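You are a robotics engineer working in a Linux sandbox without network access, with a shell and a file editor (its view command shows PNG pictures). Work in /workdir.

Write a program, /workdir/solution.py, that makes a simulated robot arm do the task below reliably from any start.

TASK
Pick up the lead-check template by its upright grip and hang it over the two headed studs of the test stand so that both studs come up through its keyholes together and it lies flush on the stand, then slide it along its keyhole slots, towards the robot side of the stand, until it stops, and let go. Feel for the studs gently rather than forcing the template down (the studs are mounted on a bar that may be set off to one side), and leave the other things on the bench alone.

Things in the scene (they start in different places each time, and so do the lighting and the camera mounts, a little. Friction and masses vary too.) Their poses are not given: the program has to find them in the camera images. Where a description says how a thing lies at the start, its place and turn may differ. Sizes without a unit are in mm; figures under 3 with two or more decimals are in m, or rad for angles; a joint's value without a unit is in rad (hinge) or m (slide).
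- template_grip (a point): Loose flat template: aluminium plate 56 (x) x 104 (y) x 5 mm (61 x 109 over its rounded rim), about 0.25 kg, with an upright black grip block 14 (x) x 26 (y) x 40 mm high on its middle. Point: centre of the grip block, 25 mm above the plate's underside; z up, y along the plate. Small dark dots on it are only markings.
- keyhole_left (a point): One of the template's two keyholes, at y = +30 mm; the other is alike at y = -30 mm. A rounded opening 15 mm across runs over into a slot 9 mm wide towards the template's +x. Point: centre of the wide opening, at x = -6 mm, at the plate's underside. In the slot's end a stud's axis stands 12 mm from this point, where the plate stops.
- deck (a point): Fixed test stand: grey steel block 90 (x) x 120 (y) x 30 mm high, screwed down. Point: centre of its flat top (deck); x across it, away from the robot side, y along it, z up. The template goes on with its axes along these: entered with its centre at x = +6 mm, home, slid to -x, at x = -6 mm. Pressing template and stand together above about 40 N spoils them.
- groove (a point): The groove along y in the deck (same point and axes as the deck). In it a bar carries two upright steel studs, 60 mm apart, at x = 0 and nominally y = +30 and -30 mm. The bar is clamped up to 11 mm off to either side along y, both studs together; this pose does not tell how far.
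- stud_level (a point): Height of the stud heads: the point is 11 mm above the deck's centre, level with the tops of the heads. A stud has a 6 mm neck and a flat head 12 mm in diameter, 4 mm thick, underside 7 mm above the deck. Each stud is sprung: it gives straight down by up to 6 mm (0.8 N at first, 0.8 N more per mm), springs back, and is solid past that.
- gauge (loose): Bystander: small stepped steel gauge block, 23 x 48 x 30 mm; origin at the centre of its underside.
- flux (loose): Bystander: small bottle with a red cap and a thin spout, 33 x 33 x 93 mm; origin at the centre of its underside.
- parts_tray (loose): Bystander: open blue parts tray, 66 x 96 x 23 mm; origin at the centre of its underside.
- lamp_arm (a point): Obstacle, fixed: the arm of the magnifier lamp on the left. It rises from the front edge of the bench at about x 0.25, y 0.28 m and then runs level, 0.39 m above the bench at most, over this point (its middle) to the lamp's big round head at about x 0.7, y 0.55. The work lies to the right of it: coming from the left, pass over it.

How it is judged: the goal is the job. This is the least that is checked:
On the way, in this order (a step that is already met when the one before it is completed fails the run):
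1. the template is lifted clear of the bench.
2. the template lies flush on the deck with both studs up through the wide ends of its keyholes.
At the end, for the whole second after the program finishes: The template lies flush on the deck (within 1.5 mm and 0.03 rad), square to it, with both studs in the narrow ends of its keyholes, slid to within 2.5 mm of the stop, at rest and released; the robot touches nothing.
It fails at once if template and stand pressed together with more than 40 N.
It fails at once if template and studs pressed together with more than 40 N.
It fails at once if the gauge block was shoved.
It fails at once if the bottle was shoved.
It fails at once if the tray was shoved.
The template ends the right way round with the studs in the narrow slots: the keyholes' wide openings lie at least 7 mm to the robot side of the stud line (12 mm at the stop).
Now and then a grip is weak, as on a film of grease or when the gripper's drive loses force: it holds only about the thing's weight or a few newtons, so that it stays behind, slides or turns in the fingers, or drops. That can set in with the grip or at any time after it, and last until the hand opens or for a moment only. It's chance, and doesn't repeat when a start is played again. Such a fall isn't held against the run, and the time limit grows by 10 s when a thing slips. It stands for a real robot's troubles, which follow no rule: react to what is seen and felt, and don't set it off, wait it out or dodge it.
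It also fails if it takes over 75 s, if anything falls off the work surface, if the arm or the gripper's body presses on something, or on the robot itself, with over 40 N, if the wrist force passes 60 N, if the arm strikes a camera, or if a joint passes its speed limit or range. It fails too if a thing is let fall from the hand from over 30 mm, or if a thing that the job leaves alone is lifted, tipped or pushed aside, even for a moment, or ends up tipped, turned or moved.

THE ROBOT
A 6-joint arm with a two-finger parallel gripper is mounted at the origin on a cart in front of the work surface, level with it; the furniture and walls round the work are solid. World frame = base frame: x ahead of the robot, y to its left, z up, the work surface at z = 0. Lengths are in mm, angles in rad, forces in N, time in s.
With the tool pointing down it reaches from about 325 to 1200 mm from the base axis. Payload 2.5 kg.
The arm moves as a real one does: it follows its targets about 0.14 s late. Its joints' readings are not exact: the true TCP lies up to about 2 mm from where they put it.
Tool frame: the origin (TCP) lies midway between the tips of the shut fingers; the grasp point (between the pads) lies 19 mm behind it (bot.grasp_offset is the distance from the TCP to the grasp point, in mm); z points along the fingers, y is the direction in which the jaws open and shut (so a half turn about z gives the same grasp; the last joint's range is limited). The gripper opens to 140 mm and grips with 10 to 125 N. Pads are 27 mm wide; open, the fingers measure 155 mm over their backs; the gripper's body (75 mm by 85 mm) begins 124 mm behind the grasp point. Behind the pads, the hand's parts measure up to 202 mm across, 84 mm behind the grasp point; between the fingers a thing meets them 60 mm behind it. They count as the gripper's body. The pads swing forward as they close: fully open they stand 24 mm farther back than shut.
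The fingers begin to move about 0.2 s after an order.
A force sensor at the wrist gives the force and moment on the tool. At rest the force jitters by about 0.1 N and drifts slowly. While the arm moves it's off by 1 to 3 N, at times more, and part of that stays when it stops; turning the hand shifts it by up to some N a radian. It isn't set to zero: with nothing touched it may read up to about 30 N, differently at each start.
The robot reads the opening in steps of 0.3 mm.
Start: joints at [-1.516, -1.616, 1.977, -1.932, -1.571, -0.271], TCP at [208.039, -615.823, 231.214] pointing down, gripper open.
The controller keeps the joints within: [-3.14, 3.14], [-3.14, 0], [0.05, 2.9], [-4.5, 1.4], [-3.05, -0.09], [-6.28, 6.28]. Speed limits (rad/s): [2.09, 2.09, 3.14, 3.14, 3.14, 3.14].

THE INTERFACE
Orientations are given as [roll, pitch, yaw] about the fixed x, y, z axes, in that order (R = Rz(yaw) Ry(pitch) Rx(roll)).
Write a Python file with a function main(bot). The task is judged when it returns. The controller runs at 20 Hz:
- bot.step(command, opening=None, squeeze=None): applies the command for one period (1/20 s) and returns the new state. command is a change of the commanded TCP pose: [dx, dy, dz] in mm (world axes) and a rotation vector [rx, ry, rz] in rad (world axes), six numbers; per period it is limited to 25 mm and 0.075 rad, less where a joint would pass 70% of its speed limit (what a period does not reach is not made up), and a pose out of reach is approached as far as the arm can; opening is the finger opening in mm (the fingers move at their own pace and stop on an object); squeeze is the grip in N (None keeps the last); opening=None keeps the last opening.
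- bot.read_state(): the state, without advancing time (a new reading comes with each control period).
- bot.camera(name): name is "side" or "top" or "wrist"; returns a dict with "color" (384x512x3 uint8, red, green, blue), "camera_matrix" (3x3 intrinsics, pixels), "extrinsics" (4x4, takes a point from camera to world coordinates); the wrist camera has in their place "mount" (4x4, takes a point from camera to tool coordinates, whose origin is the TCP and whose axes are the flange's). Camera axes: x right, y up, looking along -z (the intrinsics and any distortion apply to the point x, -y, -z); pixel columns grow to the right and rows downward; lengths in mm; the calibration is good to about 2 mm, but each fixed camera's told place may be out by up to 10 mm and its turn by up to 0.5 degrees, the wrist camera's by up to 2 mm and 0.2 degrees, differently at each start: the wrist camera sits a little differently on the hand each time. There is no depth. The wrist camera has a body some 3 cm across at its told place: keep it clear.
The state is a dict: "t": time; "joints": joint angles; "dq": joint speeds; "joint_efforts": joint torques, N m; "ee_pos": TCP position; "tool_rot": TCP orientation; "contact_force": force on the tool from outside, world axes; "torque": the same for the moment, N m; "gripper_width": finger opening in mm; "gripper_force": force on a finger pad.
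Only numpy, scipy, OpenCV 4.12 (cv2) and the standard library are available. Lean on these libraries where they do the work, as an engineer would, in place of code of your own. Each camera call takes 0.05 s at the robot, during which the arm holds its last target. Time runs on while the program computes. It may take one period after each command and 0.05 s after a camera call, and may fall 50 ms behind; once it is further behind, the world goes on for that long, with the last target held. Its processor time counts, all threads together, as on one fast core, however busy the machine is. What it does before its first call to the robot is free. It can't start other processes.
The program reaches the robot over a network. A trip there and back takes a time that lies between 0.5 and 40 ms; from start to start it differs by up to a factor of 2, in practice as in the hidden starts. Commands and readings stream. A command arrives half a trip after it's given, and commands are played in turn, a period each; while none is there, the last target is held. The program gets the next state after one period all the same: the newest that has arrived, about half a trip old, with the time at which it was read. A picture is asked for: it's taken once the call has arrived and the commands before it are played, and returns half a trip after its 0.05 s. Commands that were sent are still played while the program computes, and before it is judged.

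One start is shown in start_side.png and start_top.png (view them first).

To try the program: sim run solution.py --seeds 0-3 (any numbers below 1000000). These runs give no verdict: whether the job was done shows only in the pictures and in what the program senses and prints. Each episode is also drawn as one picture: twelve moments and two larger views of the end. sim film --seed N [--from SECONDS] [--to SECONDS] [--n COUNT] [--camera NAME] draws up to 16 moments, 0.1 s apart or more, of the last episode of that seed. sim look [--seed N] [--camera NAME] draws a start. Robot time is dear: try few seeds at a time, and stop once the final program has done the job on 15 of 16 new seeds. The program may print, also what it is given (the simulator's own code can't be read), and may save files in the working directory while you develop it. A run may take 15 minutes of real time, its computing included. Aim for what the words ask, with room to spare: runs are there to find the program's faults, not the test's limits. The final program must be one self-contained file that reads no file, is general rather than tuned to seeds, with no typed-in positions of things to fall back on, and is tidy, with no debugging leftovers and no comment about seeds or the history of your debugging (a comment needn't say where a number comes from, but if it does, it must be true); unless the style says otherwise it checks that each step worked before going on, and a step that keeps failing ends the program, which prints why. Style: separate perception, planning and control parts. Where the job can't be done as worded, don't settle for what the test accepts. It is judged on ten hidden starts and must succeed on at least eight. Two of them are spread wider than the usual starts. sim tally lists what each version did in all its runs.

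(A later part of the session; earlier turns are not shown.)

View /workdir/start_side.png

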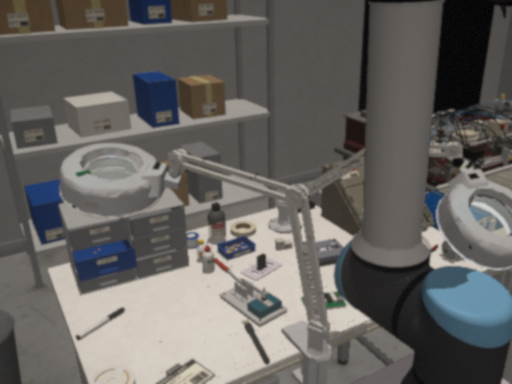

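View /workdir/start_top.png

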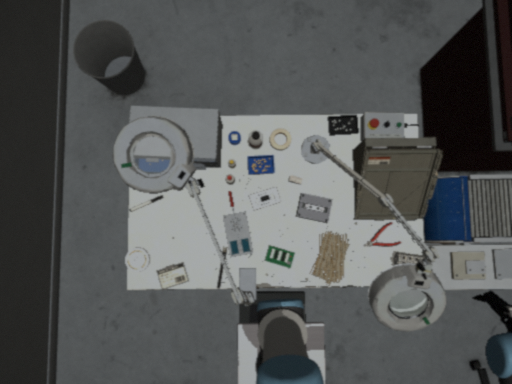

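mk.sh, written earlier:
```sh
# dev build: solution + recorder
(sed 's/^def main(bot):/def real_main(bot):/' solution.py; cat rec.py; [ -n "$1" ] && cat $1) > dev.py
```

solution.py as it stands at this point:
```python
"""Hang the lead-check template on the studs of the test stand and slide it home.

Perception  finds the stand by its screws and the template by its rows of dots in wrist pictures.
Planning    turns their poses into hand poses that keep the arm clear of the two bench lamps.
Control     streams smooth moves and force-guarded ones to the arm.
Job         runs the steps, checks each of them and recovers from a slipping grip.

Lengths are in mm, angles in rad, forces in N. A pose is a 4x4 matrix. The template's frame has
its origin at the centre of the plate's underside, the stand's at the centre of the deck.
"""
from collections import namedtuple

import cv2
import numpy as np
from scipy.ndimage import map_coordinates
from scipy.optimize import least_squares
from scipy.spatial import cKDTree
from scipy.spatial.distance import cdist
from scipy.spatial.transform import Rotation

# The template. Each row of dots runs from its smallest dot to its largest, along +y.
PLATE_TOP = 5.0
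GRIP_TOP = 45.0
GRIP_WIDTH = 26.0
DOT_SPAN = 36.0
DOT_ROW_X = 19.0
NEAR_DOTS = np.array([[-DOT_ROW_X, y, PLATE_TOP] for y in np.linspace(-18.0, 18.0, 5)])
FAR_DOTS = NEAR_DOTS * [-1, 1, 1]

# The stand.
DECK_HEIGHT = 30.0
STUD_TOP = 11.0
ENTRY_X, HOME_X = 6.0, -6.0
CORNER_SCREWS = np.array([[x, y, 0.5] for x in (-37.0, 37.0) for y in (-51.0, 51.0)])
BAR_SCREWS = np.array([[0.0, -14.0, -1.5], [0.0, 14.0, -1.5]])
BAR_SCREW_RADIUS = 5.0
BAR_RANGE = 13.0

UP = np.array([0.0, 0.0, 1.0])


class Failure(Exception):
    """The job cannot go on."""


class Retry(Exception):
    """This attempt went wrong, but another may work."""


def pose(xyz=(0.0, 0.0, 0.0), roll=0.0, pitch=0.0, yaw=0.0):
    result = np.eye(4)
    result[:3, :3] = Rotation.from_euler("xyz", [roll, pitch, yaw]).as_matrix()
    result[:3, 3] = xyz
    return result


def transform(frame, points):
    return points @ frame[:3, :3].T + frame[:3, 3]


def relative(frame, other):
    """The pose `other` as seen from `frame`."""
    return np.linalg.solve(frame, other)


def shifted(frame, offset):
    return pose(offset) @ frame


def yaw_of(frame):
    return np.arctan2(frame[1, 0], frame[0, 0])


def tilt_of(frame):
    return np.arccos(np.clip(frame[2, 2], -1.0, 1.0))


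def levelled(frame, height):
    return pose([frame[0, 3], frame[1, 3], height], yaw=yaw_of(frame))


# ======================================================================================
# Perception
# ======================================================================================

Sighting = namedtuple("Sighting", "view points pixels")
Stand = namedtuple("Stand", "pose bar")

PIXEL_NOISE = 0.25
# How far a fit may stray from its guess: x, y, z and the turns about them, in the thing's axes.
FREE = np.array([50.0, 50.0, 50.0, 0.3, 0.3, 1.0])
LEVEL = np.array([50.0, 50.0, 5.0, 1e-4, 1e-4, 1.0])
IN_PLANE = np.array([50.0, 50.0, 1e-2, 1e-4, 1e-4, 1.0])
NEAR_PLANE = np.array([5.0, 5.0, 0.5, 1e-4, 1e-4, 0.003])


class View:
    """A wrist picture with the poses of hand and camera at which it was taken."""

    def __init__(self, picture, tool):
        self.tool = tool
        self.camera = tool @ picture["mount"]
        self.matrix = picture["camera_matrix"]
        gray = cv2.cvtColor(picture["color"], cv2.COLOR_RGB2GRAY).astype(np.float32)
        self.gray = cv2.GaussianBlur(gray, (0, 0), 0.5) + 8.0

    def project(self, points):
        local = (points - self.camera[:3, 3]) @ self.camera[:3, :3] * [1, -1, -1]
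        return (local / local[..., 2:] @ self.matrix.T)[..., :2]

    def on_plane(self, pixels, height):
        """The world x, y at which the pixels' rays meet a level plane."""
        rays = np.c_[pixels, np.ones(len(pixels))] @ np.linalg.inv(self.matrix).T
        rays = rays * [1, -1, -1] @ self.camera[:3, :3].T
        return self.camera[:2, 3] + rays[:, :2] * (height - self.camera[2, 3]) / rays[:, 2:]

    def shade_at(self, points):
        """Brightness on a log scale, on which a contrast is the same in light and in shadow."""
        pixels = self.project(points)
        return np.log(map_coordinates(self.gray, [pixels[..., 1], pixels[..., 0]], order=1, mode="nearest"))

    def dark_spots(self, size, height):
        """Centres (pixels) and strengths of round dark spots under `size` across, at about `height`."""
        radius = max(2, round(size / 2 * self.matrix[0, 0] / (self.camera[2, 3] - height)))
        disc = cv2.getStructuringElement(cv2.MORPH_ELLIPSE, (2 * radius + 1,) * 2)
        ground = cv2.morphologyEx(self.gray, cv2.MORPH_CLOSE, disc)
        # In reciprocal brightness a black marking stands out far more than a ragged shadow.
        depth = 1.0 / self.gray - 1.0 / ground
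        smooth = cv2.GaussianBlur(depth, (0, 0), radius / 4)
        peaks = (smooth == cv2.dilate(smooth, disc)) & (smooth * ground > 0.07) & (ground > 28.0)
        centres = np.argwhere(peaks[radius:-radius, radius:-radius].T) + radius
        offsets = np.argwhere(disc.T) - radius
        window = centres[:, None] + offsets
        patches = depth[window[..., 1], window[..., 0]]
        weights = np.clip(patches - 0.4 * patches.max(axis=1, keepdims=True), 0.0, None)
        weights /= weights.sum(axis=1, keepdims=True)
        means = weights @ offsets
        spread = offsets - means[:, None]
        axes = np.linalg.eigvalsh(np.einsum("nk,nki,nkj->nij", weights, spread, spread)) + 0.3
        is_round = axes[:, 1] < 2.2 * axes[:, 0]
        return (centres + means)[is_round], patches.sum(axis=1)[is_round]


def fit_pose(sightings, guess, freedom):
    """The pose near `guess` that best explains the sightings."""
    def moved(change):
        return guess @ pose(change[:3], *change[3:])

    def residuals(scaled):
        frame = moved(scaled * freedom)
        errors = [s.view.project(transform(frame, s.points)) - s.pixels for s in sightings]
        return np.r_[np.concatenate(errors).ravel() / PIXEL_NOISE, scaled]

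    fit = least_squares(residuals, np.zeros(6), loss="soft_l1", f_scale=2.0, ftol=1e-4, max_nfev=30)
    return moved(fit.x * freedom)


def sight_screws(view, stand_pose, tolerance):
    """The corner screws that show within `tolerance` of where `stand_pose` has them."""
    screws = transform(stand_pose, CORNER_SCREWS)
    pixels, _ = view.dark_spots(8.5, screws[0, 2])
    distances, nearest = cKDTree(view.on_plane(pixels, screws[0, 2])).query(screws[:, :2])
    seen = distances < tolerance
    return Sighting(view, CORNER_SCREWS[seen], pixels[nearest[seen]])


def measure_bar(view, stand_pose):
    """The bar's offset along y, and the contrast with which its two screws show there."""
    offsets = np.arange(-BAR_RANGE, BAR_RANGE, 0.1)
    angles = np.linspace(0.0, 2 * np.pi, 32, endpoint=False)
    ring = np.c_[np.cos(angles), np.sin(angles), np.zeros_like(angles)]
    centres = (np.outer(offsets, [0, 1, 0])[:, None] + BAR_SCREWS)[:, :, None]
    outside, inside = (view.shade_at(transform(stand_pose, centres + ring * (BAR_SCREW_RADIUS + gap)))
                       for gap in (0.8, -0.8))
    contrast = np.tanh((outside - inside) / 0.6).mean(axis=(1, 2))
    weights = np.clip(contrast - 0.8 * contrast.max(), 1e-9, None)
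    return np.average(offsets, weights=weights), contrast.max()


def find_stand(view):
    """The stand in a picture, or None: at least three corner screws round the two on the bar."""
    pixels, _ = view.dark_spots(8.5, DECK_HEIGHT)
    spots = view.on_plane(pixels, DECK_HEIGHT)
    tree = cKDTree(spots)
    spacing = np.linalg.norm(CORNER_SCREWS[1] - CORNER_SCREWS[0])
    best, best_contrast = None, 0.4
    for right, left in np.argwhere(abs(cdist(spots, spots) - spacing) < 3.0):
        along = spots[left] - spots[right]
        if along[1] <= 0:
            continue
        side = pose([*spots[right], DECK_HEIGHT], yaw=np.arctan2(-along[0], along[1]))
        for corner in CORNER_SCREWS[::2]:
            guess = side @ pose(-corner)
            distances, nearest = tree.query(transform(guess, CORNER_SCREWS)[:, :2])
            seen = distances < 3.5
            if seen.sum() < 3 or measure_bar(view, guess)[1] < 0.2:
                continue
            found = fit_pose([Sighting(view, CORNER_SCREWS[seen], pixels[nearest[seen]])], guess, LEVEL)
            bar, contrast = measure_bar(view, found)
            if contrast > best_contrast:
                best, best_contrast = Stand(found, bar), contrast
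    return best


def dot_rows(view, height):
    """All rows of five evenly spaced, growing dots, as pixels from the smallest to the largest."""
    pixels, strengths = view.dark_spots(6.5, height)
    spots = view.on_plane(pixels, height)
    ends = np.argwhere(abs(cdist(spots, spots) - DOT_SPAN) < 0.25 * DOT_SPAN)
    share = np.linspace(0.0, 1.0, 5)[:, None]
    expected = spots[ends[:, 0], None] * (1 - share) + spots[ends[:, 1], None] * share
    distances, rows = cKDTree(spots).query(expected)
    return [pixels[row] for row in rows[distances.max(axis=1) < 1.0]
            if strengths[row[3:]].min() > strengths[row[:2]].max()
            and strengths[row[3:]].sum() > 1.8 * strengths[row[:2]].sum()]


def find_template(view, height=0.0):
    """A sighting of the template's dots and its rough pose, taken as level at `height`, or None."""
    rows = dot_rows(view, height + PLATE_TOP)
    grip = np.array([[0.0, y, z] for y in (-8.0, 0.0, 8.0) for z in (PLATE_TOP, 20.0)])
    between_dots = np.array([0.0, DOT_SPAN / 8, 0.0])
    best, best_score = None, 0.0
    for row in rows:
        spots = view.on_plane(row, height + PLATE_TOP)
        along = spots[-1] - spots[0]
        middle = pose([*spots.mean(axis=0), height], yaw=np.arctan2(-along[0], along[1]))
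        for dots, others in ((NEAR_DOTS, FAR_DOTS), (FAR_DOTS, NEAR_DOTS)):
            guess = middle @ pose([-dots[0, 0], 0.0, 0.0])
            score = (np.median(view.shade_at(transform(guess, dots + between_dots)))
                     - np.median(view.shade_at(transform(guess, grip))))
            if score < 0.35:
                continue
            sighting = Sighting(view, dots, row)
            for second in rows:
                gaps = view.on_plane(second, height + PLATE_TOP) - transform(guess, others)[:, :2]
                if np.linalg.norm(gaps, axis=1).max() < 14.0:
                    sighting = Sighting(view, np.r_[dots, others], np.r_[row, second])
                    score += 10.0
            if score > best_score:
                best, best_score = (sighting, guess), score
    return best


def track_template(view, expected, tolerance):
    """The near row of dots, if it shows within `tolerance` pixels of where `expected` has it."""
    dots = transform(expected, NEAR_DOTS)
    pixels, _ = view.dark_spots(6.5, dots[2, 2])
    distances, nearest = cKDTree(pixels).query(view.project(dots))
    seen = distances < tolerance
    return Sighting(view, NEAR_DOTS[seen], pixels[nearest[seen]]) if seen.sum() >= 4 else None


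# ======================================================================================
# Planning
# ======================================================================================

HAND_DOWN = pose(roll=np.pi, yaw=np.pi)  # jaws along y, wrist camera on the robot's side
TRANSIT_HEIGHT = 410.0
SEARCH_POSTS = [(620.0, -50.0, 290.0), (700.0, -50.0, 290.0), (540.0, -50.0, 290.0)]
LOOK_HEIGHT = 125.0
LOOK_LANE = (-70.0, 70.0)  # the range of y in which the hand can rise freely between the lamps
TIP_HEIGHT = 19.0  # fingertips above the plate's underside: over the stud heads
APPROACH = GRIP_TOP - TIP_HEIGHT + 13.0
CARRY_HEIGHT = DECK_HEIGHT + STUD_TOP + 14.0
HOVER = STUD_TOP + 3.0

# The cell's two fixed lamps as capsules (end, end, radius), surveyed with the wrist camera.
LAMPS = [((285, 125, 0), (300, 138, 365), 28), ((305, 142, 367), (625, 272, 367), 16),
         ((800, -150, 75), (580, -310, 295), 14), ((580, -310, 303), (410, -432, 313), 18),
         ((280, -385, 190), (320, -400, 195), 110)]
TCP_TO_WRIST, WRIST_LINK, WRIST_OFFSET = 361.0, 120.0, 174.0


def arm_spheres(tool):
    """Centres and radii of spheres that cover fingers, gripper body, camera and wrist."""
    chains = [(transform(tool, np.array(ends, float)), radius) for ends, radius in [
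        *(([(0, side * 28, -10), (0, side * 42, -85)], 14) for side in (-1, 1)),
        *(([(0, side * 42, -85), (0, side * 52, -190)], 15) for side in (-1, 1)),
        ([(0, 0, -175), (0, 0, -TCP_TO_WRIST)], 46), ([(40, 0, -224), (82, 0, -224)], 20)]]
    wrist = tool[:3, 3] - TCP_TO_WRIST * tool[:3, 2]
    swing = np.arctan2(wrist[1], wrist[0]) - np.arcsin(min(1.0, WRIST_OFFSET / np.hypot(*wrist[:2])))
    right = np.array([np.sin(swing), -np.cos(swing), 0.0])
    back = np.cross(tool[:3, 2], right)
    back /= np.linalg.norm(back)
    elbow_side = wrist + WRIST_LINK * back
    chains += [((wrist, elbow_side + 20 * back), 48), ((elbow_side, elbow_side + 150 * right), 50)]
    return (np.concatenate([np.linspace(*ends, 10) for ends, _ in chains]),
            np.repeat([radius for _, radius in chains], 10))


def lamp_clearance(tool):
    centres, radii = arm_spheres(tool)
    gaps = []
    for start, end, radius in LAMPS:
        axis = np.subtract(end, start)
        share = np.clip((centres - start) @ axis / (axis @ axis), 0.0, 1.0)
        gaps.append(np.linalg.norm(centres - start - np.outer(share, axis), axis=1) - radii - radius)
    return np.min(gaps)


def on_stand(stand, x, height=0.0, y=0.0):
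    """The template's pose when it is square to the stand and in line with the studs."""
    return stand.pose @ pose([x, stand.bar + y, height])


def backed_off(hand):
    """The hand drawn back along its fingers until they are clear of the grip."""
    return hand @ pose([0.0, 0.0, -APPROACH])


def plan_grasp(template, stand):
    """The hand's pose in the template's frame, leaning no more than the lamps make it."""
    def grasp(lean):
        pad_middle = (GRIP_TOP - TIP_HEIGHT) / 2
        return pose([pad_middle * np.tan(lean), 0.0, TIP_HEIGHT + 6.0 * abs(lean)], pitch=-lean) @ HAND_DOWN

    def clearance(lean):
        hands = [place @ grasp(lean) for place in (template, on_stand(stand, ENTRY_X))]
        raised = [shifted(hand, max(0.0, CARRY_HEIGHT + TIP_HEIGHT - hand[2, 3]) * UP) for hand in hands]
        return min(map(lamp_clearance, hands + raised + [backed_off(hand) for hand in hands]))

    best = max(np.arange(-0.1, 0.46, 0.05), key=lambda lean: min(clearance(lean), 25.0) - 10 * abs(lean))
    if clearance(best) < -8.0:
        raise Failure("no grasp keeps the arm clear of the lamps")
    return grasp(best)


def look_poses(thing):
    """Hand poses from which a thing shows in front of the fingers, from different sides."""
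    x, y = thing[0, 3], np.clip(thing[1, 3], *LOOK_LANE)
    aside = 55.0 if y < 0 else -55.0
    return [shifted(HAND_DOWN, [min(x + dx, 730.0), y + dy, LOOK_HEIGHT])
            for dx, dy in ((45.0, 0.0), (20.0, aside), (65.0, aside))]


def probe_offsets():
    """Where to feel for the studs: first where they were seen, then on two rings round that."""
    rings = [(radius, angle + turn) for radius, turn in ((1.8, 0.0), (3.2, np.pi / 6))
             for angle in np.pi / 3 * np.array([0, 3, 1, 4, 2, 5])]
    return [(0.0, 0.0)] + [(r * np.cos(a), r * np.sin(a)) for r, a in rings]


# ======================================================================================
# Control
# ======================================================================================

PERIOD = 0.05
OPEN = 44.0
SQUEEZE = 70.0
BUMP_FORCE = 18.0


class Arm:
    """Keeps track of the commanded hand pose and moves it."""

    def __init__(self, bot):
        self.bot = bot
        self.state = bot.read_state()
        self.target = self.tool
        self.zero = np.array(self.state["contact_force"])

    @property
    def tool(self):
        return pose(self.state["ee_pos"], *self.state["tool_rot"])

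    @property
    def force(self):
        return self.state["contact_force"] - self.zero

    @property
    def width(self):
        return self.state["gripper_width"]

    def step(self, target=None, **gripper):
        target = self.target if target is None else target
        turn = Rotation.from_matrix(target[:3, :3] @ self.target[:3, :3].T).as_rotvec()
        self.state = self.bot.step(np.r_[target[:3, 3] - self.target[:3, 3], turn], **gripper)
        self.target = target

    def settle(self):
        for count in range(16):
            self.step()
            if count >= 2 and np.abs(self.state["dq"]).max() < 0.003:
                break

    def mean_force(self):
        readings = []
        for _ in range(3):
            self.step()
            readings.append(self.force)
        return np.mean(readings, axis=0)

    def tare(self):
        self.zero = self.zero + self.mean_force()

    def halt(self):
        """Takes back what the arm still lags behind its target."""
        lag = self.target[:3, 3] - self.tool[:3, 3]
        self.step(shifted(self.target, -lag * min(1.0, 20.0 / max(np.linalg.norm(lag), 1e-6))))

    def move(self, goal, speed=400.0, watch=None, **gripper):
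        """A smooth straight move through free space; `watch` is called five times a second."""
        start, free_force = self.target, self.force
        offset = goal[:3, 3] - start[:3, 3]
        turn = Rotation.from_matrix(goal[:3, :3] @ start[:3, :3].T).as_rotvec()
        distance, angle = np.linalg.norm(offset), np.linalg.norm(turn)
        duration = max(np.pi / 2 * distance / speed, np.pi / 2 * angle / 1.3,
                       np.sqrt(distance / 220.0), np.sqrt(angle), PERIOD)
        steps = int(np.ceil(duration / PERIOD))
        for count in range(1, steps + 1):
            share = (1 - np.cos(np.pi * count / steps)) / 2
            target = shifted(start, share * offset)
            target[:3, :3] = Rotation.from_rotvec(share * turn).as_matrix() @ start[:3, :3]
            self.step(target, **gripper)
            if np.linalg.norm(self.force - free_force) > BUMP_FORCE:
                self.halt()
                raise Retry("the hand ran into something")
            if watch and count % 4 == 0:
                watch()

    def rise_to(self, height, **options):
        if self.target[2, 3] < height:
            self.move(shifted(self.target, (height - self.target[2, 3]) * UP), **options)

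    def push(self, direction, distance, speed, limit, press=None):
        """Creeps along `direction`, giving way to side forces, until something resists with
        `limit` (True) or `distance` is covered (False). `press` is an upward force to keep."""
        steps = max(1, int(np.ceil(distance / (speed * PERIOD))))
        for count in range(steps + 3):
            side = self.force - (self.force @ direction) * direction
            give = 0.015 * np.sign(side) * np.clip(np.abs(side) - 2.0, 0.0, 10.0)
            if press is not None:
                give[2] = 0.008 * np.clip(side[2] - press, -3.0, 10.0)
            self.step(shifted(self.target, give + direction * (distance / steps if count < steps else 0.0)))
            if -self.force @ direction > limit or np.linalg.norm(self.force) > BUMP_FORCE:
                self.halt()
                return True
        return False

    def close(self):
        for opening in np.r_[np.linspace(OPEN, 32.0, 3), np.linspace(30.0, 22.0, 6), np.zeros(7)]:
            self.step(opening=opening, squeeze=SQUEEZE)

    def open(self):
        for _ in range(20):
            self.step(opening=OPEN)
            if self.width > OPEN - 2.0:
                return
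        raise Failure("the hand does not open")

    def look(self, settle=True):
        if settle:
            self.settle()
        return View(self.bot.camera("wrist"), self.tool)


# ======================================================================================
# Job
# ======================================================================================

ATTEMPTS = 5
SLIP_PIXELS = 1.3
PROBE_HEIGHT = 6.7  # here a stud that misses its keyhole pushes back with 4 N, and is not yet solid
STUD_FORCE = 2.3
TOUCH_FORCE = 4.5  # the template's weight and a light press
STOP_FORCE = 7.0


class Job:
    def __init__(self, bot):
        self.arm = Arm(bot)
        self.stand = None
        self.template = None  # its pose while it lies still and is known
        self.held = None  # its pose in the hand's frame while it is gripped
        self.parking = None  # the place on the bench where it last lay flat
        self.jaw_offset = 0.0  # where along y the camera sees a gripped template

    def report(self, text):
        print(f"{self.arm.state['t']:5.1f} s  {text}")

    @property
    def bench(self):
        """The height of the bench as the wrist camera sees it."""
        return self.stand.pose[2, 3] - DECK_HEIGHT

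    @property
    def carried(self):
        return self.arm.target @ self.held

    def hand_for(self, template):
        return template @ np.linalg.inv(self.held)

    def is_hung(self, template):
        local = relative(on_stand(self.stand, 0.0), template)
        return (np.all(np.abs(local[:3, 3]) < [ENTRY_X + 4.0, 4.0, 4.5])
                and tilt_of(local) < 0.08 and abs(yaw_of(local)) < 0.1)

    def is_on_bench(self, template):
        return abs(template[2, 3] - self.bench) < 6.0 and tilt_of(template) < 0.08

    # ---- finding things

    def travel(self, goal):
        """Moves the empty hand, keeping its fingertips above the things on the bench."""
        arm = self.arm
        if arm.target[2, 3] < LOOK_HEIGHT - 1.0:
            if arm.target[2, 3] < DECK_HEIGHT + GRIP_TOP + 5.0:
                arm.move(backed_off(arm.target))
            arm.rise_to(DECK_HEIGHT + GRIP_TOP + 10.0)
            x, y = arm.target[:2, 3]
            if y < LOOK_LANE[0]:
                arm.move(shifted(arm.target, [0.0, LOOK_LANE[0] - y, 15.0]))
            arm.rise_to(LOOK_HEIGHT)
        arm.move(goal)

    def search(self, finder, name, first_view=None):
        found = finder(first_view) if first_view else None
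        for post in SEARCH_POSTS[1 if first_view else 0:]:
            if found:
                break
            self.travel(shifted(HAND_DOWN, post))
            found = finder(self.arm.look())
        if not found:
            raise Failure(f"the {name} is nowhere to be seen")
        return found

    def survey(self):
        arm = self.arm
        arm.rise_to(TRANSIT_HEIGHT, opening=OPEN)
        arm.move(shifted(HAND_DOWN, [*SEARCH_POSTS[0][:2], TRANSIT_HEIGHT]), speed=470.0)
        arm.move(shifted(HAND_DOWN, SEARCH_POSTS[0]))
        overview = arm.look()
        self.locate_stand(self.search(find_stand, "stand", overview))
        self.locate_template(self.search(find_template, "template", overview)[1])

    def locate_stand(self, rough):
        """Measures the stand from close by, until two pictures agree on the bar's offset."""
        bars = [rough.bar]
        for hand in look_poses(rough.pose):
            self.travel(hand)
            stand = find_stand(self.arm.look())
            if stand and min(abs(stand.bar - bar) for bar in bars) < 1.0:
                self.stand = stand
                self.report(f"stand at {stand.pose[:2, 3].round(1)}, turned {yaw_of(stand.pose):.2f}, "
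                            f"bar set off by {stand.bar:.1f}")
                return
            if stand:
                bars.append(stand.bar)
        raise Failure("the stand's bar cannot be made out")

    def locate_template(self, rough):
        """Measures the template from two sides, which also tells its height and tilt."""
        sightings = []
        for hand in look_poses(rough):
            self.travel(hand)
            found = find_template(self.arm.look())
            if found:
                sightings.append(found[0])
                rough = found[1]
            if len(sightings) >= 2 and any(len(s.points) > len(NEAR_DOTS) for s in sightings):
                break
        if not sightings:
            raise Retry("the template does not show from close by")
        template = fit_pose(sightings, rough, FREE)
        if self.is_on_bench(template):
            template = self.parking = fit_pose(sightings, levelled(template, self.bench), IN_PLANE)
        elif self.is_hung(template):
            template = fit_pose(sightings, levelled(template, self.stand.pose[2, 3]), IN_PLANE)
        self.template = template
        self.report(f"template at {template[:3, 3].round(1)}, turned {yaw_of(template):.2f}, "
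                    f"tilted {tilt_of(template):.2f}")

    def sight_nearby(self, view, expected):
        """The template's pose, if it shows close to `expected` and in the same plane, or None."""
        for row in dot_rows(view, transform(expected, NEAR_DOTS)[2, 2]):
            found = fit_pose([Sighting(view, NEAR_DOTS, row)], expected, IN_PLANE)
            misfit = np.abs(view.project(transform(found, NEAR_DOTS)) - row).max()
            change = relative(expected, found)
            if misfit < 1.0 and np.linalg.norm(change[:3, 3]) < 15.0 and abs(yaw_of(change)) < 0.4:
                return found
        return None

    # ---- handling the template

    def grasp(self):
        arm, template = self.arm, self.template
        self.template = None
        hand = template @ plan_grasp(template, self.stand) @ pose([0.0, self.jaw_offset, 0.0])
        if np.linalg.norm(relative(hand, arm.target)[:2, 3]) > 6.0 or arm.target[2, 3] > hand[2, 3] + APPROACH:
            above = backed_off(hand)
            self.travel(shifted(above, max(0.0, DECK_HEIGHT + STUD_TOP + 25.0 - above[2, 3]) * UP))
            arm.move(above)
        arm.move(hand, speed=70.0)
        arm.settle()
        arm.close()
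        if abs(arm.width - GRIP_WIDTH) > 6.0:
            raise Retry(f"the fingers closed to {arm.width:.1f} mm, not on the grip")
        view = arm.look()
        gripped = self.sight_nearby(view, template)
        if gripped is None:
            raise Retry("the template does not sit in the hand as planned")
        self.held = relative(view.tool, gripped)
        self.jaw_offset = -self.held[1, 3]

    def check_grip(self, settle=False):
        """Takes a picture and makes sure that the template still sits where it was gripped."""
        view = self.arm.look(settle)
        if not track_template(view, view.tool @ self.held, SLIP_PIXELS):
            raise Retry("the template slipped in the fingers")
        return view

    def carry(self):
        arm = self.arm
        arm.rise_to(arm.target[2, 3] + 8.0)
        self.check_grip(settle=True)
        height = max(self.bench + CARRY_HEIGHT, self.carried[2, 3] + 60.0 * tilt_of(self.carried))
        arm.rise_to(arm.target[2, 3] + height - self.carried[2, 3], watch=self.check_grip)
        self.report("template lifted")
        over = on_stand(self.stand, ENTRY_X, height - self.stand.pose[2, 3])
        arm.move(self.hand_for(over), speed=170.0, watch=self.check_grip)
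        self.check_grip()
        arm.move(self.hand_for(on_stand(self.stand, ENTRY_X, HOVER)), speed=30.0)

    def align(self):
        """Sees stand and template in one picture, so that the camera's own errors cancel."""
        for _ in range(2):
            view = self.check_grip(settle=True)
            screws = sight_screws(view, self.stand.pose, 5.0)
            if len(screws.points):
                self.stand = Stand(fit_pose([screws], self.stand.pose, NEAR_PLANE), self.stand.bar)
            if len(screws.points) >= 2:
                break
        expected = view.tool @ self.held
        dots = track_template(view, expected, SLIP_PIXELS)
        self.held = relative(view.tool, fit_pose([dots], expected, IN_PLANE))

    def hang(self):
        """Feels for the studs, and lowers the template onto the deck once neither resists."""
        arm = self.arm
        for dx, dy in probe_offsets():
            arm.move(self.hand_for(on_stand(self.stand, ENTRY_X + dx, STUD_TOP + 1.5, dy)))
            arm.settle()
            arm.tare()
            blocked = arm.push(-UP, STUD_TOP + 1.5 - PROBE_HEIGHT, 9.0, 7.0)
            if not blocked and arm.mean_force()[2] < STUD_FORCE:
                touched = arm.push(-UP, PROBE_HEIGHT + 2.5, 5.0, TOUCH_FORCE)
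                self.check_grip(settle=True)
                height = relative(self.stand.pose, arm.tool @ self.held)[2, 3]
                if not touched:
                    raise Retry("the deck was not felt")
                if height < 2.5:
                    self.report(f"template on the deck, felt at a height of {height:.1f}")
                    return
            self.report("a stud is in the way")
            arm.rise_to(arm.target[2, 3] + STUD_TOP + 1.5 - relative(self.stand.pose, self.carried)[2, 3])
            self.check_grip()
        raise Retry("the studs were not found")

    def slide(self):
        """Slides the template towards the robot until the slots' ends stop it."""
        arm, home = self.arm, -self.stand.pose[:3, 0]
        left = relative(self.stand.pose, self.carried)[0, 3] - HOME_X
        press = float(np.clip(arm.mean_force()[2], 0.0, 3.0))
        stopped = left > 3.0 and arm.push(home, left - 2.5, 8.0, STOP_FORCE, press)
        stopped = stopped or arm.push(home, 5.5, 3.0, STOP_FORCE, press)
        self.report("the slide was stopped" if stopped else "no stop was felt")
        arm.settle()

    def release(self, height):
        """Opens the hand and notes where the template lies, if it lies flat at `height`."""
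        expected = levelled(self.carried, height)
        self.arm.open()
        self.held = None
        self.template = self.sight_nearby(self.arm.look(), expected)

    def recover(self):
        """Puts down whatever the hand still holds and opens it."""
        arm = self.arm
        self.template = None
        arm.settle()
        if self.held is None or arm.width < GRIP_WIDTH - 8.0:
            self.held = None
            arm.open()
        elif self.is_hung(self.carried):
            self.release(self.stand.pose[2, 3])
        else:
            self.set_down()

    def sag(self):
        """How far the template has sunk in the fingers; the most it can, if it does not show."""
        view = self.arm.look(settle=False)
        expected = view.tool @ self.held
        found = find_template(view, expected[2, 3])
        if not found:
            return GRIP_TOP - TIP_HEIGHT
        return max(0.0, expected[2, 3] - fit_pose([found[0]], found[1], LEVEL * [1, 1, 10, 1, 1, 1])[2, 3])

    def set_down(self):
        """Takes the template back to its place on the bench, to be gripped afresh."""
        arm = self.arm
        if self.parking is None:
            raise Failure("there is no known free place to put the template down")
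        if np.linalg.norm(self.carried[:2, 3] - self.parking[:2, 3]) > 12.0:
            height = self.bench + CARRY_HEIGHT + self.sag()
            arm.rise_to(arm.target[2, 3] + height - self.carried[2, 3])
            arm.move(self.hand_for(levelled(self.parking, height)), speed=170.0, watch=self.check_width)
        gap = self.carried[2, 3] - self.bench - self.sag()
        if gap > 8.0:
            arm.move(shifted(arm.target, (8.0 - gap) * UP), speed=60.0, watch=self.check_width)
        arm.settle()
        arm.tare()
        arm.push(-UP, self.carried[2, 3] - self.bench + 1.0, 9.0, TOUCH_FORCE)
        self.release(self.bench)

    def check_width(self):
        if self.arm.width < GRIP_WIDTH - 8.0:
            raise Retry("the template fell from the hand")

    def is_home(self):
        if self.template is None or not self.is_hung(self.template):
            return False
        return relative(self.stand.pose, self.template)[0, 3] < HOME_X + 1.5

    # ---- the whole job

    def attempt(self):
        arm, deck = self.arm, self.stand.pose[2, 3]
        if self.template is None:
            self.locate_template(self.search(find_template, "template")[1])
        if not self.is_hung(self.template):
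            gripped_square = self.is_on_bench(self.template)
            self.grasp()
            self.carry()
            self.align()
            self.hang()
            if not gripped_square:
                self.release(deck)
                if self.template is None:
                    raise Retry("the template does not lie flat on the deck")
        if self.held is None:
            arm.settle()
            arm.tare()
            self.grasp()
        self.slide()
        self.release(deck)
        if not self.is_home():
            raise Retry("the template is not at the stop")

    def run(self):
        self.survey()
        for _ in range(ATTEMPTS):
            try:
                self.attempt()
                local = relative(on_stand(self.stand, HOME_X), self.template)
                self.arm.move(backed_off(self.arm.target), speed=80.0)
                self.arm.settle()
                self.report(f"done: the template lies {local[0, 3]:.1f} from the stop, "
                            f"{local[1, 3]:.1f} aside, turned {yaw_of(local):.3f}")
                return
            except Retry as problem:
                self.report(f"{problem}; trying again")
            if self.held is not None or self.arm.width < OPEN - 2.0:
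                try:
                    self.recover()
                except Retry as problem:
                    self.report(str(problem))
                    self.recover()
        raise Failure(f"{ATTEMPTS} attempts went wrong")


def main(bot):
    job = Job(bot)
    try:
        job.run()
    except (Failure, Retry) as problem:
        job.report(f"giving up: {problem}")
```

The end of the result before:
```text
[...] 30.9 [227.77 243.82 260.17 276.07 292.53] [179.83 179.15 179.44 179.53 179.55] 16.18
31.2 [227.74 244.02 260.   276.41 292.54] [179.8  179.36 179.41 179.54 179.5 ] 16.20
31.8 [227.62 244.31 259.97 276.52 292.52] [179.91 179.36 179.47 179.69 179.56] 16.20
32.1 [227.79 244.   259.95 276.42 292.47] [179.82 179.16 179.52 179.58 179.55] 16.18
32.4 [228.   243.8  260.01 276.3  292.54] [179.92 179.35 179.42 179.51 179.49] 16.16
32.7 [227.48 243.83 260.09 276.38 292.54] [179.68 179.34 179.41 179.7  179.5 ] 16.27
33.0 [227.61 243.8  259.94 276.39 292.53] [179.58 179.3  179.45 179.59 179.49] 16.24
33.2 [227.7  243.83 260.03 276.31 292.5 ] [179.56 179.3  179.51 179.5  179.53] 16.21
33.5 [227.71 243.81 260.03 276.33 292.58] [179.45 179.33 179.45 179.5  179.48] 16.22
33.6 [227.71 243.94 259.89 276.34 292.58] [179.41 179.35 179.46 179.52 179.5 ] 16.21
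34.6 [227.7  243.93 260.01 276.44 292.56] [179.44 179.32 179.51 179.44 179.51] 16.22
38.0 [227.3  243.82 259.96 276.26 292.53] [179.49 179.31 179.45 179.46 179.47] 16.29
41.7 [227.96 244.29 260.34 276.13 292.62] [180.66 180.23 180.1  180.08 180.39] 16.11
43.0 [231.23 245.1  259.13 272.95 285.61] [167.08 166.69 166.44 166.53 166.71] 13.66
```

```bash
cd /workdir; python3 - <<'E'
s=open('solution.py').read()
def between(a,b,new):
    global s
    i=s.index(a);j=s.index(b,i);s=s[:i]+new+s[j:]
def rep(a,b):
    global s
    assert a in s,a
    s=s.replace(a,b)
between("def track_template","# =====",'''def follow_dots(view, expected, reach):
    """The near row of dots, if it shows within `reach` along x of where `expected` has it.

    A shadow's edge may hide one of them. The jaws fix the row's place along y."""
    dots = transform(expected, NEAR_DOTS)
    pixels, _ = view.dark_spots(6.5, dots[2, 2])
    spots = view.on_plane(pixels, dots[2, 2])
    shifts = (spots[:, None] - view.on_plane(view.project(dots), dots[2, 2])).reshape(-1, 2)
    shifts = shifts[np.all(np.abs(shifts @ expected[:2, :2]) < [reach, 4.4], axis=1)]
    if len(shifts) == 0:
        return None
    distances, nearest = cKDTree(spots).query(shifts[:, None] + dots[:, :2])
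    best = np.minimum(distances, 2.0).sum(axis=1).argmin()
    seen = distances[best] < 2.0
    return Sighting(view, NEAR_DOTS[seen], pixels[nearest[best, seen]]) if seen.sum() >= 4 else None


def misfit(sighting, frame):
    """How far, in pixels, each point was seen from where `frame` has it."""
    return sighting.pixels - sighting.view.project(transform(frame, sighting.points))


def template_near(view, expected, reach, freedom=IN_PLANE):
    """The template's pose, if its near dots show close to where `expected` has them, or None."""
    dots = follow_dots(view, expected, reach)
    if dots is None:
        return None
    found = fit_pose([dots], expected, freedom)
    return found if np.sort(np.linalg.norm(misfit(dots, found), axis=1))[3] < 1.2 else None


''')
rep("errors = [s.view.project(transform(frame, s.points)) - s.pixels for s in sightings]","errors = [misfit(sighting, frame) for sighting in sightings]")
# move misfit ahead of fit_pose
i=s.index("def misfit(");j=s.index("def template_near");m=s[i:j];s=s[:i]+s[j:];rep("def fit_pose(",m+"def fit_pose(")
rep("LEVEL = np.array([50.0, 50.0, 5.0,","LEVEL = np.array([50.0, 50.0, 10.0,")
rep("        distance, angle = np.linalg.norm(offset)","""        if abs(self.state["joints"][5] - turn[2]) > LAST_JOINT_RANGE and abs(turn[2]) > 1.0:
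            turn *= 1.0 - 2 * np.pi / np.linalg.norm(turn)
        distance, angle = np.linalg.norm(offset)""")
rep("BUMP_FORCE = 18.0\n","BUMP_FORCE = 18.0\nLAST_JOINT_RANGE = 5.6\n")
rep("SLIP_PIXELS = 1.3","SLIP_PIXELS = 0.6")
rep("STOP_FORCE = 7.0\n","STOP_FORCE = 7.0\nPULL_FORCE = 6.5\n")
rep("[ENTRY_X + 4.0, 4.0, 4.5]","[ENTRY_X + 4.0, 4.0, 5.5]")
rep("arm.rise_to(DECK_HEIGHT + GRIP_TOP + 10.0)\n            x, y = arm.target[:2, 3]","arm.rise_to(DECK_HEIGHT + STUD_TOP + GRIP_TOP + 6.0)\n            y = arm.target[1, 3]")
rep('''f"stand at {stand.pose[:2, 3].round(1)}, turned {yaw_of(stand.pose):.2f}, "
                            f"bar set off by {stand.bar:.1f}")''','''f"stand {describe(stand.pose)}, bar set off by {stand.bar:.1f}")''')
rep('''f"template at {template[:3, 3].round(1)}, turned {yaw_of(template):.2f}, "
                    f"tilted {tilt_of(template):.2f}")''','''f"template {describe(template)}")''')
rep("class Job:",'''def describe(frame):
    x, y, z = frame[:3, 3]
    return f"at ({x:.1f}, {y:.1f}, {z:.1f}), turned {yaw_of(frame):.3f}, tilted {tilt_of(frame):.2f}"


class Job:''')
between("    def sight_nearby","    # ---- handling","")
between("    # ---- handling","def main(bot)",'''    # ---- handling the template

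    def grasp(self):
        arm, template = self.arm, self.template
        self.template = None
        hand = template @ plan_grasp(template, self.stand) @ pose([0.0, self.jaw_offset, 0.0])
        astride = np.all(np.abs(relative(hand, arm.target)[:3, 3]) < [16.0, 5.0, APPROACH])
        if not astride:
            above = backed_off(hand)
            self.travel(shifted(above, max(0.0, DECK_HEIGHT + STUD_TOP + 25.0 - above[2, 3]) * UP))
            arm.move(above)
        arm.move(hand, speed=70.0)
        arm.settle()
        arm.close()
        if abs(arm.width - GRIP_WIDTH) > WIDTH_TOLERANCE:
            raise Retry(f"the fingers closed to {arm.width:.1f} mm, not on the grip")
        view = arm.look()
        gripped = template_near(view, view.tool @ relative(hand, template), 8.0)
        if gripped is None:
            raise Retry("the template does not sit in the hand as planned")
        self.held = relative(view.tool, gripped)
        self.jaw_offset = -self.held[1, 3]

    def check_width(self):
        if self.arm.width < GRIP_WIDTH - WIDTH_TOLERANCE:
            raise Retry("the template is out of the hand")

    def check_grip(self, settle=False):
        """Makes sure by a picture or two that the template still sits where it was gripped."""
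        for _ in range(2):
            self.check_width()
            view = self.arm.look(settle)
            expected = view.tool @ self.held
            dots = follow_dots(view, expected, 3.0)
            if dots and np.linalg.norm(np.median(misfit(dots, expected), axis=0)) < SLIP_PIXELS:
                return view
        raise Retry("the template slipped in the fingers")

    def ease_up(self, distance):
        """Lifts slowly where the template may catch under a stud's head; False if it does."""
        self.arm.tare()
        return not self.arm.push(UP, distance, 12.0, PULL_FORCE)

    def lift_to(self, height, watch):
        self.arm.rise_to(self.arm.target[2, 3] + height - self.carried[2, 3], watch=watch)

    def carry(self, from_bench):
        arm = self.arm
        if from_bench:
            arm.move(shifted(arm.target, 8.0 * UP))
        elif not self.ease_up(STUD_TOP + 5.0):
            raise Retry("the template is caught")
        self.check_grip(settle=True)
        height = max(self.bench + CARRY_HEIGHT + 50.0 * tilt_of(self.carried), self.carried[2, 3])
        self.lift_to(height, self.check_grip)
        self.report("template lifted")
        over = on_stand(self.stand, ENTRY_X, height - self.stand.pose[2, 3])
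        arm.move(self.hand_for(over), speed=170.0, watch=self.check_grip)
        self.check_grip()
        arm.move(self.hand_for(on_stand(self.stand, ENTRY_X, HOVER)), speed=30.0)

    def align(self):
        """Sees the stand from where the template is held, so that the camera's errors cancel."""
        for _ in range(2):
            screws = sight_screws(self.check_grip(settle=True), self.stand.pose, 5.0)
            if len(screws.points) >= 2:
                break
        if len(screws.points):
            self.stand = Stand(fit_pose([screws], self.stand.pose, NEAR_PLANE), self.stand.bar)

    def hang(self):
        """Feels for the studs, and lowers the template onto the deck once neither resists."""
        arm = self.arm
        for dx, dy in probe_offsets():
            arm.move(self.hand_for(on_stand(self.stand, ENTRY_X + dx, HOVER, dy)))
            arm.settle()
            arm.tare()
            if not arm.push(-UP, HOVER - PROBE_HEIGHT, 9.0, STOP_FORCE) and arm.mean_force()[2] < STUD_FORCE:
                break
            self.check_grip()
            self.report("a stud is in the way")
            arm.move(shifted(arm.target, 1.0 * UP))
            if not self.ease_up(HOVER - relative(self.stand.pose, self.carried)[2, 3]):
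                raise Retry("the template is caught")
            self.check_grip()
        else:
            raise Retry("the studs were not found")
        touched = arm.push(-UP, PROBE_HEIGHT + 3.0, 5.0, TOUCH_FORCE)
        self.check_grip(settle=True)
        height = relative(self.stand.pose, arm.tool @ self.held)[2, 3]
        if not touched or height > 3.0:
            raise Retry("the deck was not felt where it should be")
        self.report(f"template on the deck, felt at a height of {height:.1f}")

    def slide(self):
        """Slides the template towards the robot until the slots' ends stop it."""
        arm, home = self.arm, -self.stand.pose[:3, 0]
        left = relative(self.stand.pose, self.carried)[0, 3] - HOME_X
        press = float(np.clip(arm.mean_force()[2], 0.0, 3.0))
        stopped = left > 3.0 and arm.push(home, left - 2.5, 8.0, STOP_FORCE, press)
        stopped = stopped or arm.push(home, 5.5, 3.0, STOP_FORCE, press)
        self.report("the slide was stopped" if stopped else "no stop was felt")
        arm.settle()

    def release(self, height):
        """Opens the hand and notes where the template lies, if it lies flat at `height`."""
        expected = levelled(self.carried, height)
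        self.arm.open()
        self.held = None
        self.template = template_near(self.arm.look(), expected, 15.0)

    # ---- recovering from a slip

    def recover(self):
        """Puts down whatever the hand still holds and opens it."""
        arm = self.arm
        arm.settle()
        if self.held is None or arm.width < GRIP_WIDTH - WIDTH_TOLERANCE:
            self.held = None
            arm.open()
        elif self.is_hung(self.carried):
            self.release(self.stand.pose[2, 3])
        else:
            self.set_down()

    def sag(self):
        """How far the template has sunk in the fingers; the most it can, if it does not show."""
        view = self.arm.look(settle=False)
        expected = view.tool @ self.held
        found = template_near(view, expected, 25.0, LEVEL)
        return GRIP_TOP - TIP_HEIGHT if found is None else max(0.0, expected[2, 3] - found[2, 3])

    def set_down(self):
        """Takes the template back to its place on the bench, to be gripped afresh."""
        arm = self.arm
        if self.parking is None:
            raise Failure("there is no known free place to put the template down")
        if np.linalg.norm(self.carried[:2, 3] - self.parking[:2, 3]) > 12.0:
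            sag = self.sag()
            local = relative(self.stand.pose, self.carried)
            among_studs = HOVER - (local[2, 3] - sag)
            if among_studs > 1.0 and np.linalg.norm(local[:2, 3]) < 100.0 and not self.ease_up(among_studs):
                self.release(self.stand.pose[2, 3])
                return
            height = self.bench + CARRY_HEIGHT + sag
            self.lift_to(height, self.check_width)
            self.check_width()
            arm.move(self.hand_for(levelled(self.parking, height)), speed=170.0, watch=self.check_width)
        gap = self.carried[2, 3] - self.bench - self.sag()
        if gap > 10.0:
            arm.move(shifted(arm.target, (10.0 - gap) * UP), speed=60.0, watch=self.check_width)
        arm.settle()
        arm.tare()
        arm.push(-UP, self.carried[2, 3] - self.bench + 1.0, 9.0, TOUCH_FORCE)
        self.release(self.bench)

    # ---- the whole job

    def is_home(self):
        if self.template is None or not self.is_hung(self.template):
            return False
        return relative(self.stand.pose, self.template)[0, 3] < HOME_X + 1.5

    def attempt(self):
        arm = self.arm
        if self.held is not None or arm.width < OPEN - 2.0:
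            self.recover()
        if self.template is None:
            self.locate_template(self.search(find_template, "template")[1])
        if self.is_home():
            return
        if not self.is_hung(self.template):
            from_bench = self.is_on_bench(self.template)
            self.grasp()
            self.carry(from_bench)
            self.align()
            self.hang()
            if not from_bench:  # gripped askew: let it settle flush before it is slid
                self.release(self.stand.pose[2, 3])
                if self.template is None or not self.is_hung(self.template):
                    raise Retry("the template does not lie flat on the deck")
        if self.held is None:
            arm.tare()
            self.grasp()
        self.slide()
        self.release(self.stand.pose[2, 3])
        if not self.is_home():
            raise Retry("the template is not seen at the stop")

    def run(self):
        self.survey()
        for _ in range(ATTEMPTS):
            try:
                self.attempt()
                break
            except Retry as problem:
                self.report(str(problem))
        else:
            raise Failure(f"{ATTEMPTS} attempts went wrong")
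        if self.arm.target[2, 3] < LOOK_HEIGHT - 1.0:
            self.arm.move(backed_off(self.arm.target), speed=80.0)
        self.arm.settle()
        self.report(f"done: from the stop, the template lies "
                    f"{describe(relative(on_stand(self.stand, HOME_X), self.template))}")


''')
rep("ATTEMPTS = 5\n","ATTEMPTS = 6\nWIDTH_TOLERANCE = 7.0\n")
rep("HOVER = STUD_TOP + 3.0","HOVER = STUD_TOP + 3.5")
open('solution.py','w').write(s)
E
cat > t6.py <<'E'
import pickle,glob,numpy as np
from solution import *
np.set_printoptions(precision=2,suppress=True,linewidth=190)
for f in sorted(glob.glob('rec/*.pk')):
    D=pickle.load(open(f,'rb'));L=D['log'];held=None;out=[]
    for p in D['pics']:
        w=L[np.abs(L[:,0]-p['t']).argmin(),7]
        v=View(dict(color=p['color'],camera_matrix=p['K'],mount=p['mount']),p['tool'])
        if w>30: held=None;continue
        if held is None:
            lean=np.arcsin(np.hypot(*v.tool[:2,2]));g=pose([13*np.tan(lean),0,19+6*lean],pitch=-lean)@HAND_DOWN
            t=template_near(v,v.tool@np.linalg.inv(g),8)
            if t is None: out.append('NOGRASP');continue
            held=relative(v.tool,t);out.append('|')
        d=follow_dots(v,v.tool@held,3);t=template_near(v,v.tool@held,25,LEVEL)
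        out.append(('%d:%.2f'%(len(d.points),np.linalg.norm(np.median(misfit(d,v.tool@held),axis=0))) if d else 'X')+('(%.1f)'%((v.tool@held)[2,3]-t[2,3]) if t is not None else '(x)'))
    print(f,*out)
# clearance along the planned paths
from scipy.spatial.transform import Slerp
def path(a,b):
    sl=Slerp([0,1],Rotation.from_matrix([a[:3,:3],b[:3,:3]]));o=[]
    for u in np.linspace(0,1,9):
        T=np.eye(4);T[:3,:3]=sl(u).as_matrix();T[:3,3]=a[:3,3]*(1-u)+b[:3,3]*u;o.append(lamp_clearance(T))
    return min(o)
rows=[]
for r in np.load('dist.npy'):
    if r[2]<-300 or r[1]>690: continue
    st=Stand(pose([r[1],r[2],30],yaw=r[3]),0);t=pose([r[5],r[6],0],yaw=r[7]);g=plan_grasp(t,st);h=t@g
    lp=look_poses(t);ab=shifted(backed_off(h),8*UP)
    rows.append([r[0],min(map(lamp_clearance,lp+look_poses(st.pose))),min(path(l,ab) for l in lp),path(ab,h),path(shifted(h,55*UP),on_stand(st,6,25)@g),path(on_stand(st,6,25)@g,on_stand(st,-6)@g)])
rows=np.array(rows);print(rows[rows[:,1:].min(1).argsort()[:8]])
E
python3 t6.py
```

```text
rec/-3.5_2.3.pk | 5:0.05(-1.1) 5:0.04(-0.5) 5:0.05(-0.4) 5:0.07(-0.5) 5:0.06(-0.6) 5:0.08(-0.9) 5:0.13(-0.6) 5:0.13(-0.5) 5:0.09(-0.7) 5:0.10(-0.6) 5:0.11(-0.8) 5:0.09(-0.5) 5:0.18(-0.9)
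rec/0.6_-3.8.pk | 5:0.07(2.1) 5:0.85(5.5) 5:0.82(6.2) 5:0.93(5.7) 5:0.78(6.0) 5:0.92(4.6) 5:0.91(5.6) 5:0.88(5.4) 5:0.89(7.0) 5:0.98(5.1) 5:0.91(4.7) 5:0.91(4.3) 5:0.91(5.1) 5:0.95(5.0) 5:0.97(4.4) 5:0.91(4.5) 5:0.94(5.3) 5:0.91(4.9) 5:1.03(3.7) 5:0.90(5.3) | 5:0.04(1.9) 5:0.14(1.2) 5:0.13(3.0) 5:0.17(1.7) 5:0.10(1.5) 5:0.21(2.1) 5:0.18(0.8) 5:0.08(2.9) 5:0.12(2.3) 5:0.06(1.1) 5:0.11(1.0) 5:0.16(1.2) 5:0.19(1.2) 5:0.16(2.0) 5:0.15(0.5) 5:0.07(0.4)
rec/4.6_-3.7.pk | 5:0.04(0.7) 5:0.13(0.6) 5:0.06(0.9) 5:0.13(0.8) 5:0.10(1.5) 4:0.08(0.9) X(5.7) X(6.4) X(7.0) | 5:0.04(0.9) 5:0.07(0.2) 5:0.09(0.7) 5:0.05(0.4) 4:0.04(0.6) 5:0.06(0.4) 5:0.04(0.7) 5:0.10(0.9) 5:0.08(-0.3) 5:0.10(-0.0) 5:0.11(0.4) 5:0.14(0.2) 5:0.13(0.3) 5:0.12(0.2) 5:0.18(-0.5)
rec/81.56_-4.47.pk | 5:0.02(0.4) 5:0.13(0.8) 5:0.09(0.8) 5:0.13(1.0) 5:0.15(1.2) 5:0.16(1.0) 5:0.07(1.1) 5:0.08(1.3) 5:0.19(1.1) 5:0.03(1.2) 5:0.06(0.9) 5:0.11(0.9) 5:0.02(1.2) 5:0.09(1.3) 5:0.13(1.0) 5:0.10(-0.1)
rec/81.56_-4.48.pk | 5:0.04(0.7) 5:0.13(0.6) 5:0.06(0.9) 5:0.13(0.8) 5:0.10(1.5) 4:0.08(0.9) 5:0.15(0.3) 5:0.08(0.6) 5:0.08(-0.4) 5:0.11(-0.3) 5:0.12(0.0) 5:0.07(0.7) 5:0.12(0.3) 5:0.06(0.4) 5:0.15(0.3) | 5:0.02(0.5) | 5:0.09(0.6) | 5:0.06(0.5) | 5:0.10(1.0)
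[[102.    74.03   7.59   7.59   5.14   5.14]
 [ 74.    75.46  17.44  14.48  15.54   5.23]
 [ 91.    88.11  20.1   20.1   13.58  16.33]
 [ 75.    83.89  23.32  23.32  13.67  13.67]
 [ 82.    85.32  29.78  21.46  20.79  20.79]
 [ 21.    86.7   24.3   24.12  21.45  21.27]
 [112.   102.87  23.12  23.12  22.25  25.88]
 [  1.    92.33  32.07  30.52  23.56  23.56]]
```

```bash
cd /workdir; python3 - <<'E'
s=open('solution.py').read()
def rep(a,b):
    global s
    assert a in s,a
    s=s.replace(a,b)
rep('''    def survey(self):
        arm = self.arm''','''    def survey(self):
        """Passes over the lamp to the bench, finds the stand, and returns the first picture."""
        arm = self.arm''')
rep('''        self.locate_template(self.search(find_template, "template", overview)[1])
''','''        return overview
''')
rep("    def attempt(self):","    def attempt(self, overview):")
rep('self.search(find_template, "template")[1]','self.search(find_template, "template", overview)[1]')
rep('''        self.survey()
        for _ in range(ATTEMPTS):
            try:
                self.attempt()
''','''        overview = self.survey()
        for count in range(ATTEMPTS):
            try:
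                self.attempt(overview if count == 0 else None)
''')
open('solution.py','w').write(s)
E
cat > fA.py <<'E'
_al=Job.align
def al(s):
    _al(s);s.stand=Stand(s.stand.pose,s.stand.bar+2.6)
Job.align=al
E
cat > fB.py <<'E'
_al=Job.align;once=[]
def al(s):
    if not once:
        once.append(1);s.arm.move(shifted(s.arm.target,[12,7,0]));s.arm.settle()
        for i in range(10):s.arm.step(opening=36)
    if len(once)==1:
        once.append(1);raise Retry('injected drop on studs')
    _al(s)
Job.align=al
E
cat > fC.py <<'E'
_al=Job.align;once=[]
def al(s):
    if not once:
        once.append(1);a=s.arm;sg=np.sign(s.parking[1,3]-s.stand.pose[1,3])
        a.move(s.hand_for(s.stand.pose@pose([0,sg*98,14.5])));a.move(s.hand_for(s.stand.pose@pose([0,sg*98,2])));a.settle()
        for i in range(14):a.step(opening=60)
        a.move(backed_off(a.target));a.step(opening=OPEN);s.held=None
        raise Retry('injected drop on edge')
    _al(s)
Job.align=al
E
cat > fE.py <<'E'
_sl=Job.slide;_ca=Job.carry;once=[]
def ca(s,b):
    if not once:
        once.append(1)
        for i in range(5):s.arm.step(opening=28)
    _ca(s,b)
def sl(s):
    if len(once)==1:
        once.append(1);s.arm.push(-s.stand.pose[:3,0],5,8,7)
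        for i in range(5):s.arm.step(opening=28)
    _sl(s)
Job.slide=sl;Job.carry=ca
E
i=0; for f in A B C E; do i=$((i+1)); sh mk.sh f$f.py; cp dev.py dev$f.py; echo == $f; sim run dev$f.py --seeds $i; done
```

```text
== A
seed 1: ran (34.65 s, 0.05 s of it while the program computed)
  peaks (forces smoothed over 0.04 s; joint_speed as a share of its limit): {'wrist_N': 13.99, 'joint_speed': 0.67}
  printed:
      5.9 s  stand at (618.1, -194.3, 32.4), turned -0.048, tilted 0.00, bar set off by -4.0
      8.1 s  template at (583.1, 36.4, 2.4), turned 0.118, tilted 0.00
     12.8 s  template lifted
     18.3 s  a stud is in the way
     20.1 s  a stud is in the way
     22.0 s  a stud is in the way
     23.9 s  a stud is in the way
     28.1 s  template on the deck, felt at a height of 1.2
     31.2 s  the slide was stopped
     33.2 s  done: from the stop, the template lies at (0.1, -1.5, 0.0), turned -0.001, tilted 0.00
    rec/0.6_-4.4.pk
seed 1 drawn, picture: /workdir/pics/film_13_1.png
1 run
== B
seed 2: stopped at 38.93 s: the arm or the gripper's body pressed on something with over 40 N (gripper body on magnifier_c14) (38.93 s)
  peaks (forces smoothed over 0.04 s; joint_speed as a share of its limit): {'wrist_N': 42.62, 'joint_speed': 0.67}
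  printed:
      5.8 s  stand at (603.1, -179.3, 31.4), turned -0.228, tilted 0.00, bar set off by -1.6
      8.1 s  template at (580.8, 25.7, 1.4), turned -0.140, tilted 0.00
     12.7 s  template lifted
     17.3 s  injected drop on studs
     34.0 s  template at (690.9, -197.1, 1.4), turned 0.015, tilted 0.00
seed 2 drawn, picture: /workdir/pics/film_14_2.png
1 run
== C
seed 3: ran (60.65 s)
  peaks (forces smoothed over 0.04 s; joint_speed as a share of its limit): {'wrist_N': 8.7, 'joint_speed': 0.67}
  printed:
      5.8 s  stand at (604.9, -177.9, 33.2), turned -0.173, tilted 0.00, bar set off by 5.3
      8.7 s  template at (565.5, -18.9, 3.2), turned 0.057, tilted 0.00
     13.2 s  template lifted
     18.4 s  injected drop on edge
     22.7 s  template at (621.5, -85.5, 19.9), turned -0.173, tilted 0.34
     25.7 s  the template does not sit in the hand as planned
     31.1 s  template at (621.7, -85.4, 19.6), turned -0.171, tilted 0.34
     34.0 s  the template does not sit in the hand as planned
     39.5 s  template at (622.0, -85.2, 19.4), turned -0.170, tilted 0.33
     42.4 s  the template does not sit in the hand as planned
     47.9 s  template at (622.1, -84.7, 20.1), turned -0.172, tilted 0.34
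     50.8 s  the template does not sit in the hand as planned
     56.3 s  template at (622.4, -84.7, 19.7), turned -0.170, tilted 0.34
     59.2 s  the template does not sit in the hand as planned
     59.2 s  giving up: 6 attempts went wrong
    rec/2.2_0.1.pk
seed 3 drawn, picture: /workdir/pics/film_15_3.png
1 run
== E
seed 4: ran (37.22 s)
  peaks (forces smoothed over 0.04 s; joint_speed as a share of its limit): {'wrist_N': 8.82, 'joint_speed': 0.67}
  printed:
      5.9 s  stand at (645.6, -179.3, 30.3), turned -0.165, tilted 0.00, bar set off by 10.9
      8.1 s  template at (643.5, 11.7, 0.3), turned -0.091, tilted 0.00
     12.4 s  the template slipped in the fingers
     17.7 s  template lifted
     24.6 s  template on the deck, felt at a height of 0.7
     28.7 s  no stop was felt
     29.3 s  the template is not seen at the stop
     33.8 s  the slide was stopped
     35.8 s  done: from the stop, the template lies at (-0.0, -0.2, 0.0), turned -0.001, tilted 0.00
    rec/-5.5_-0.6.pk
seed 4 drawn, picture: /workdir/pics/film_16_4.png
1 run
```

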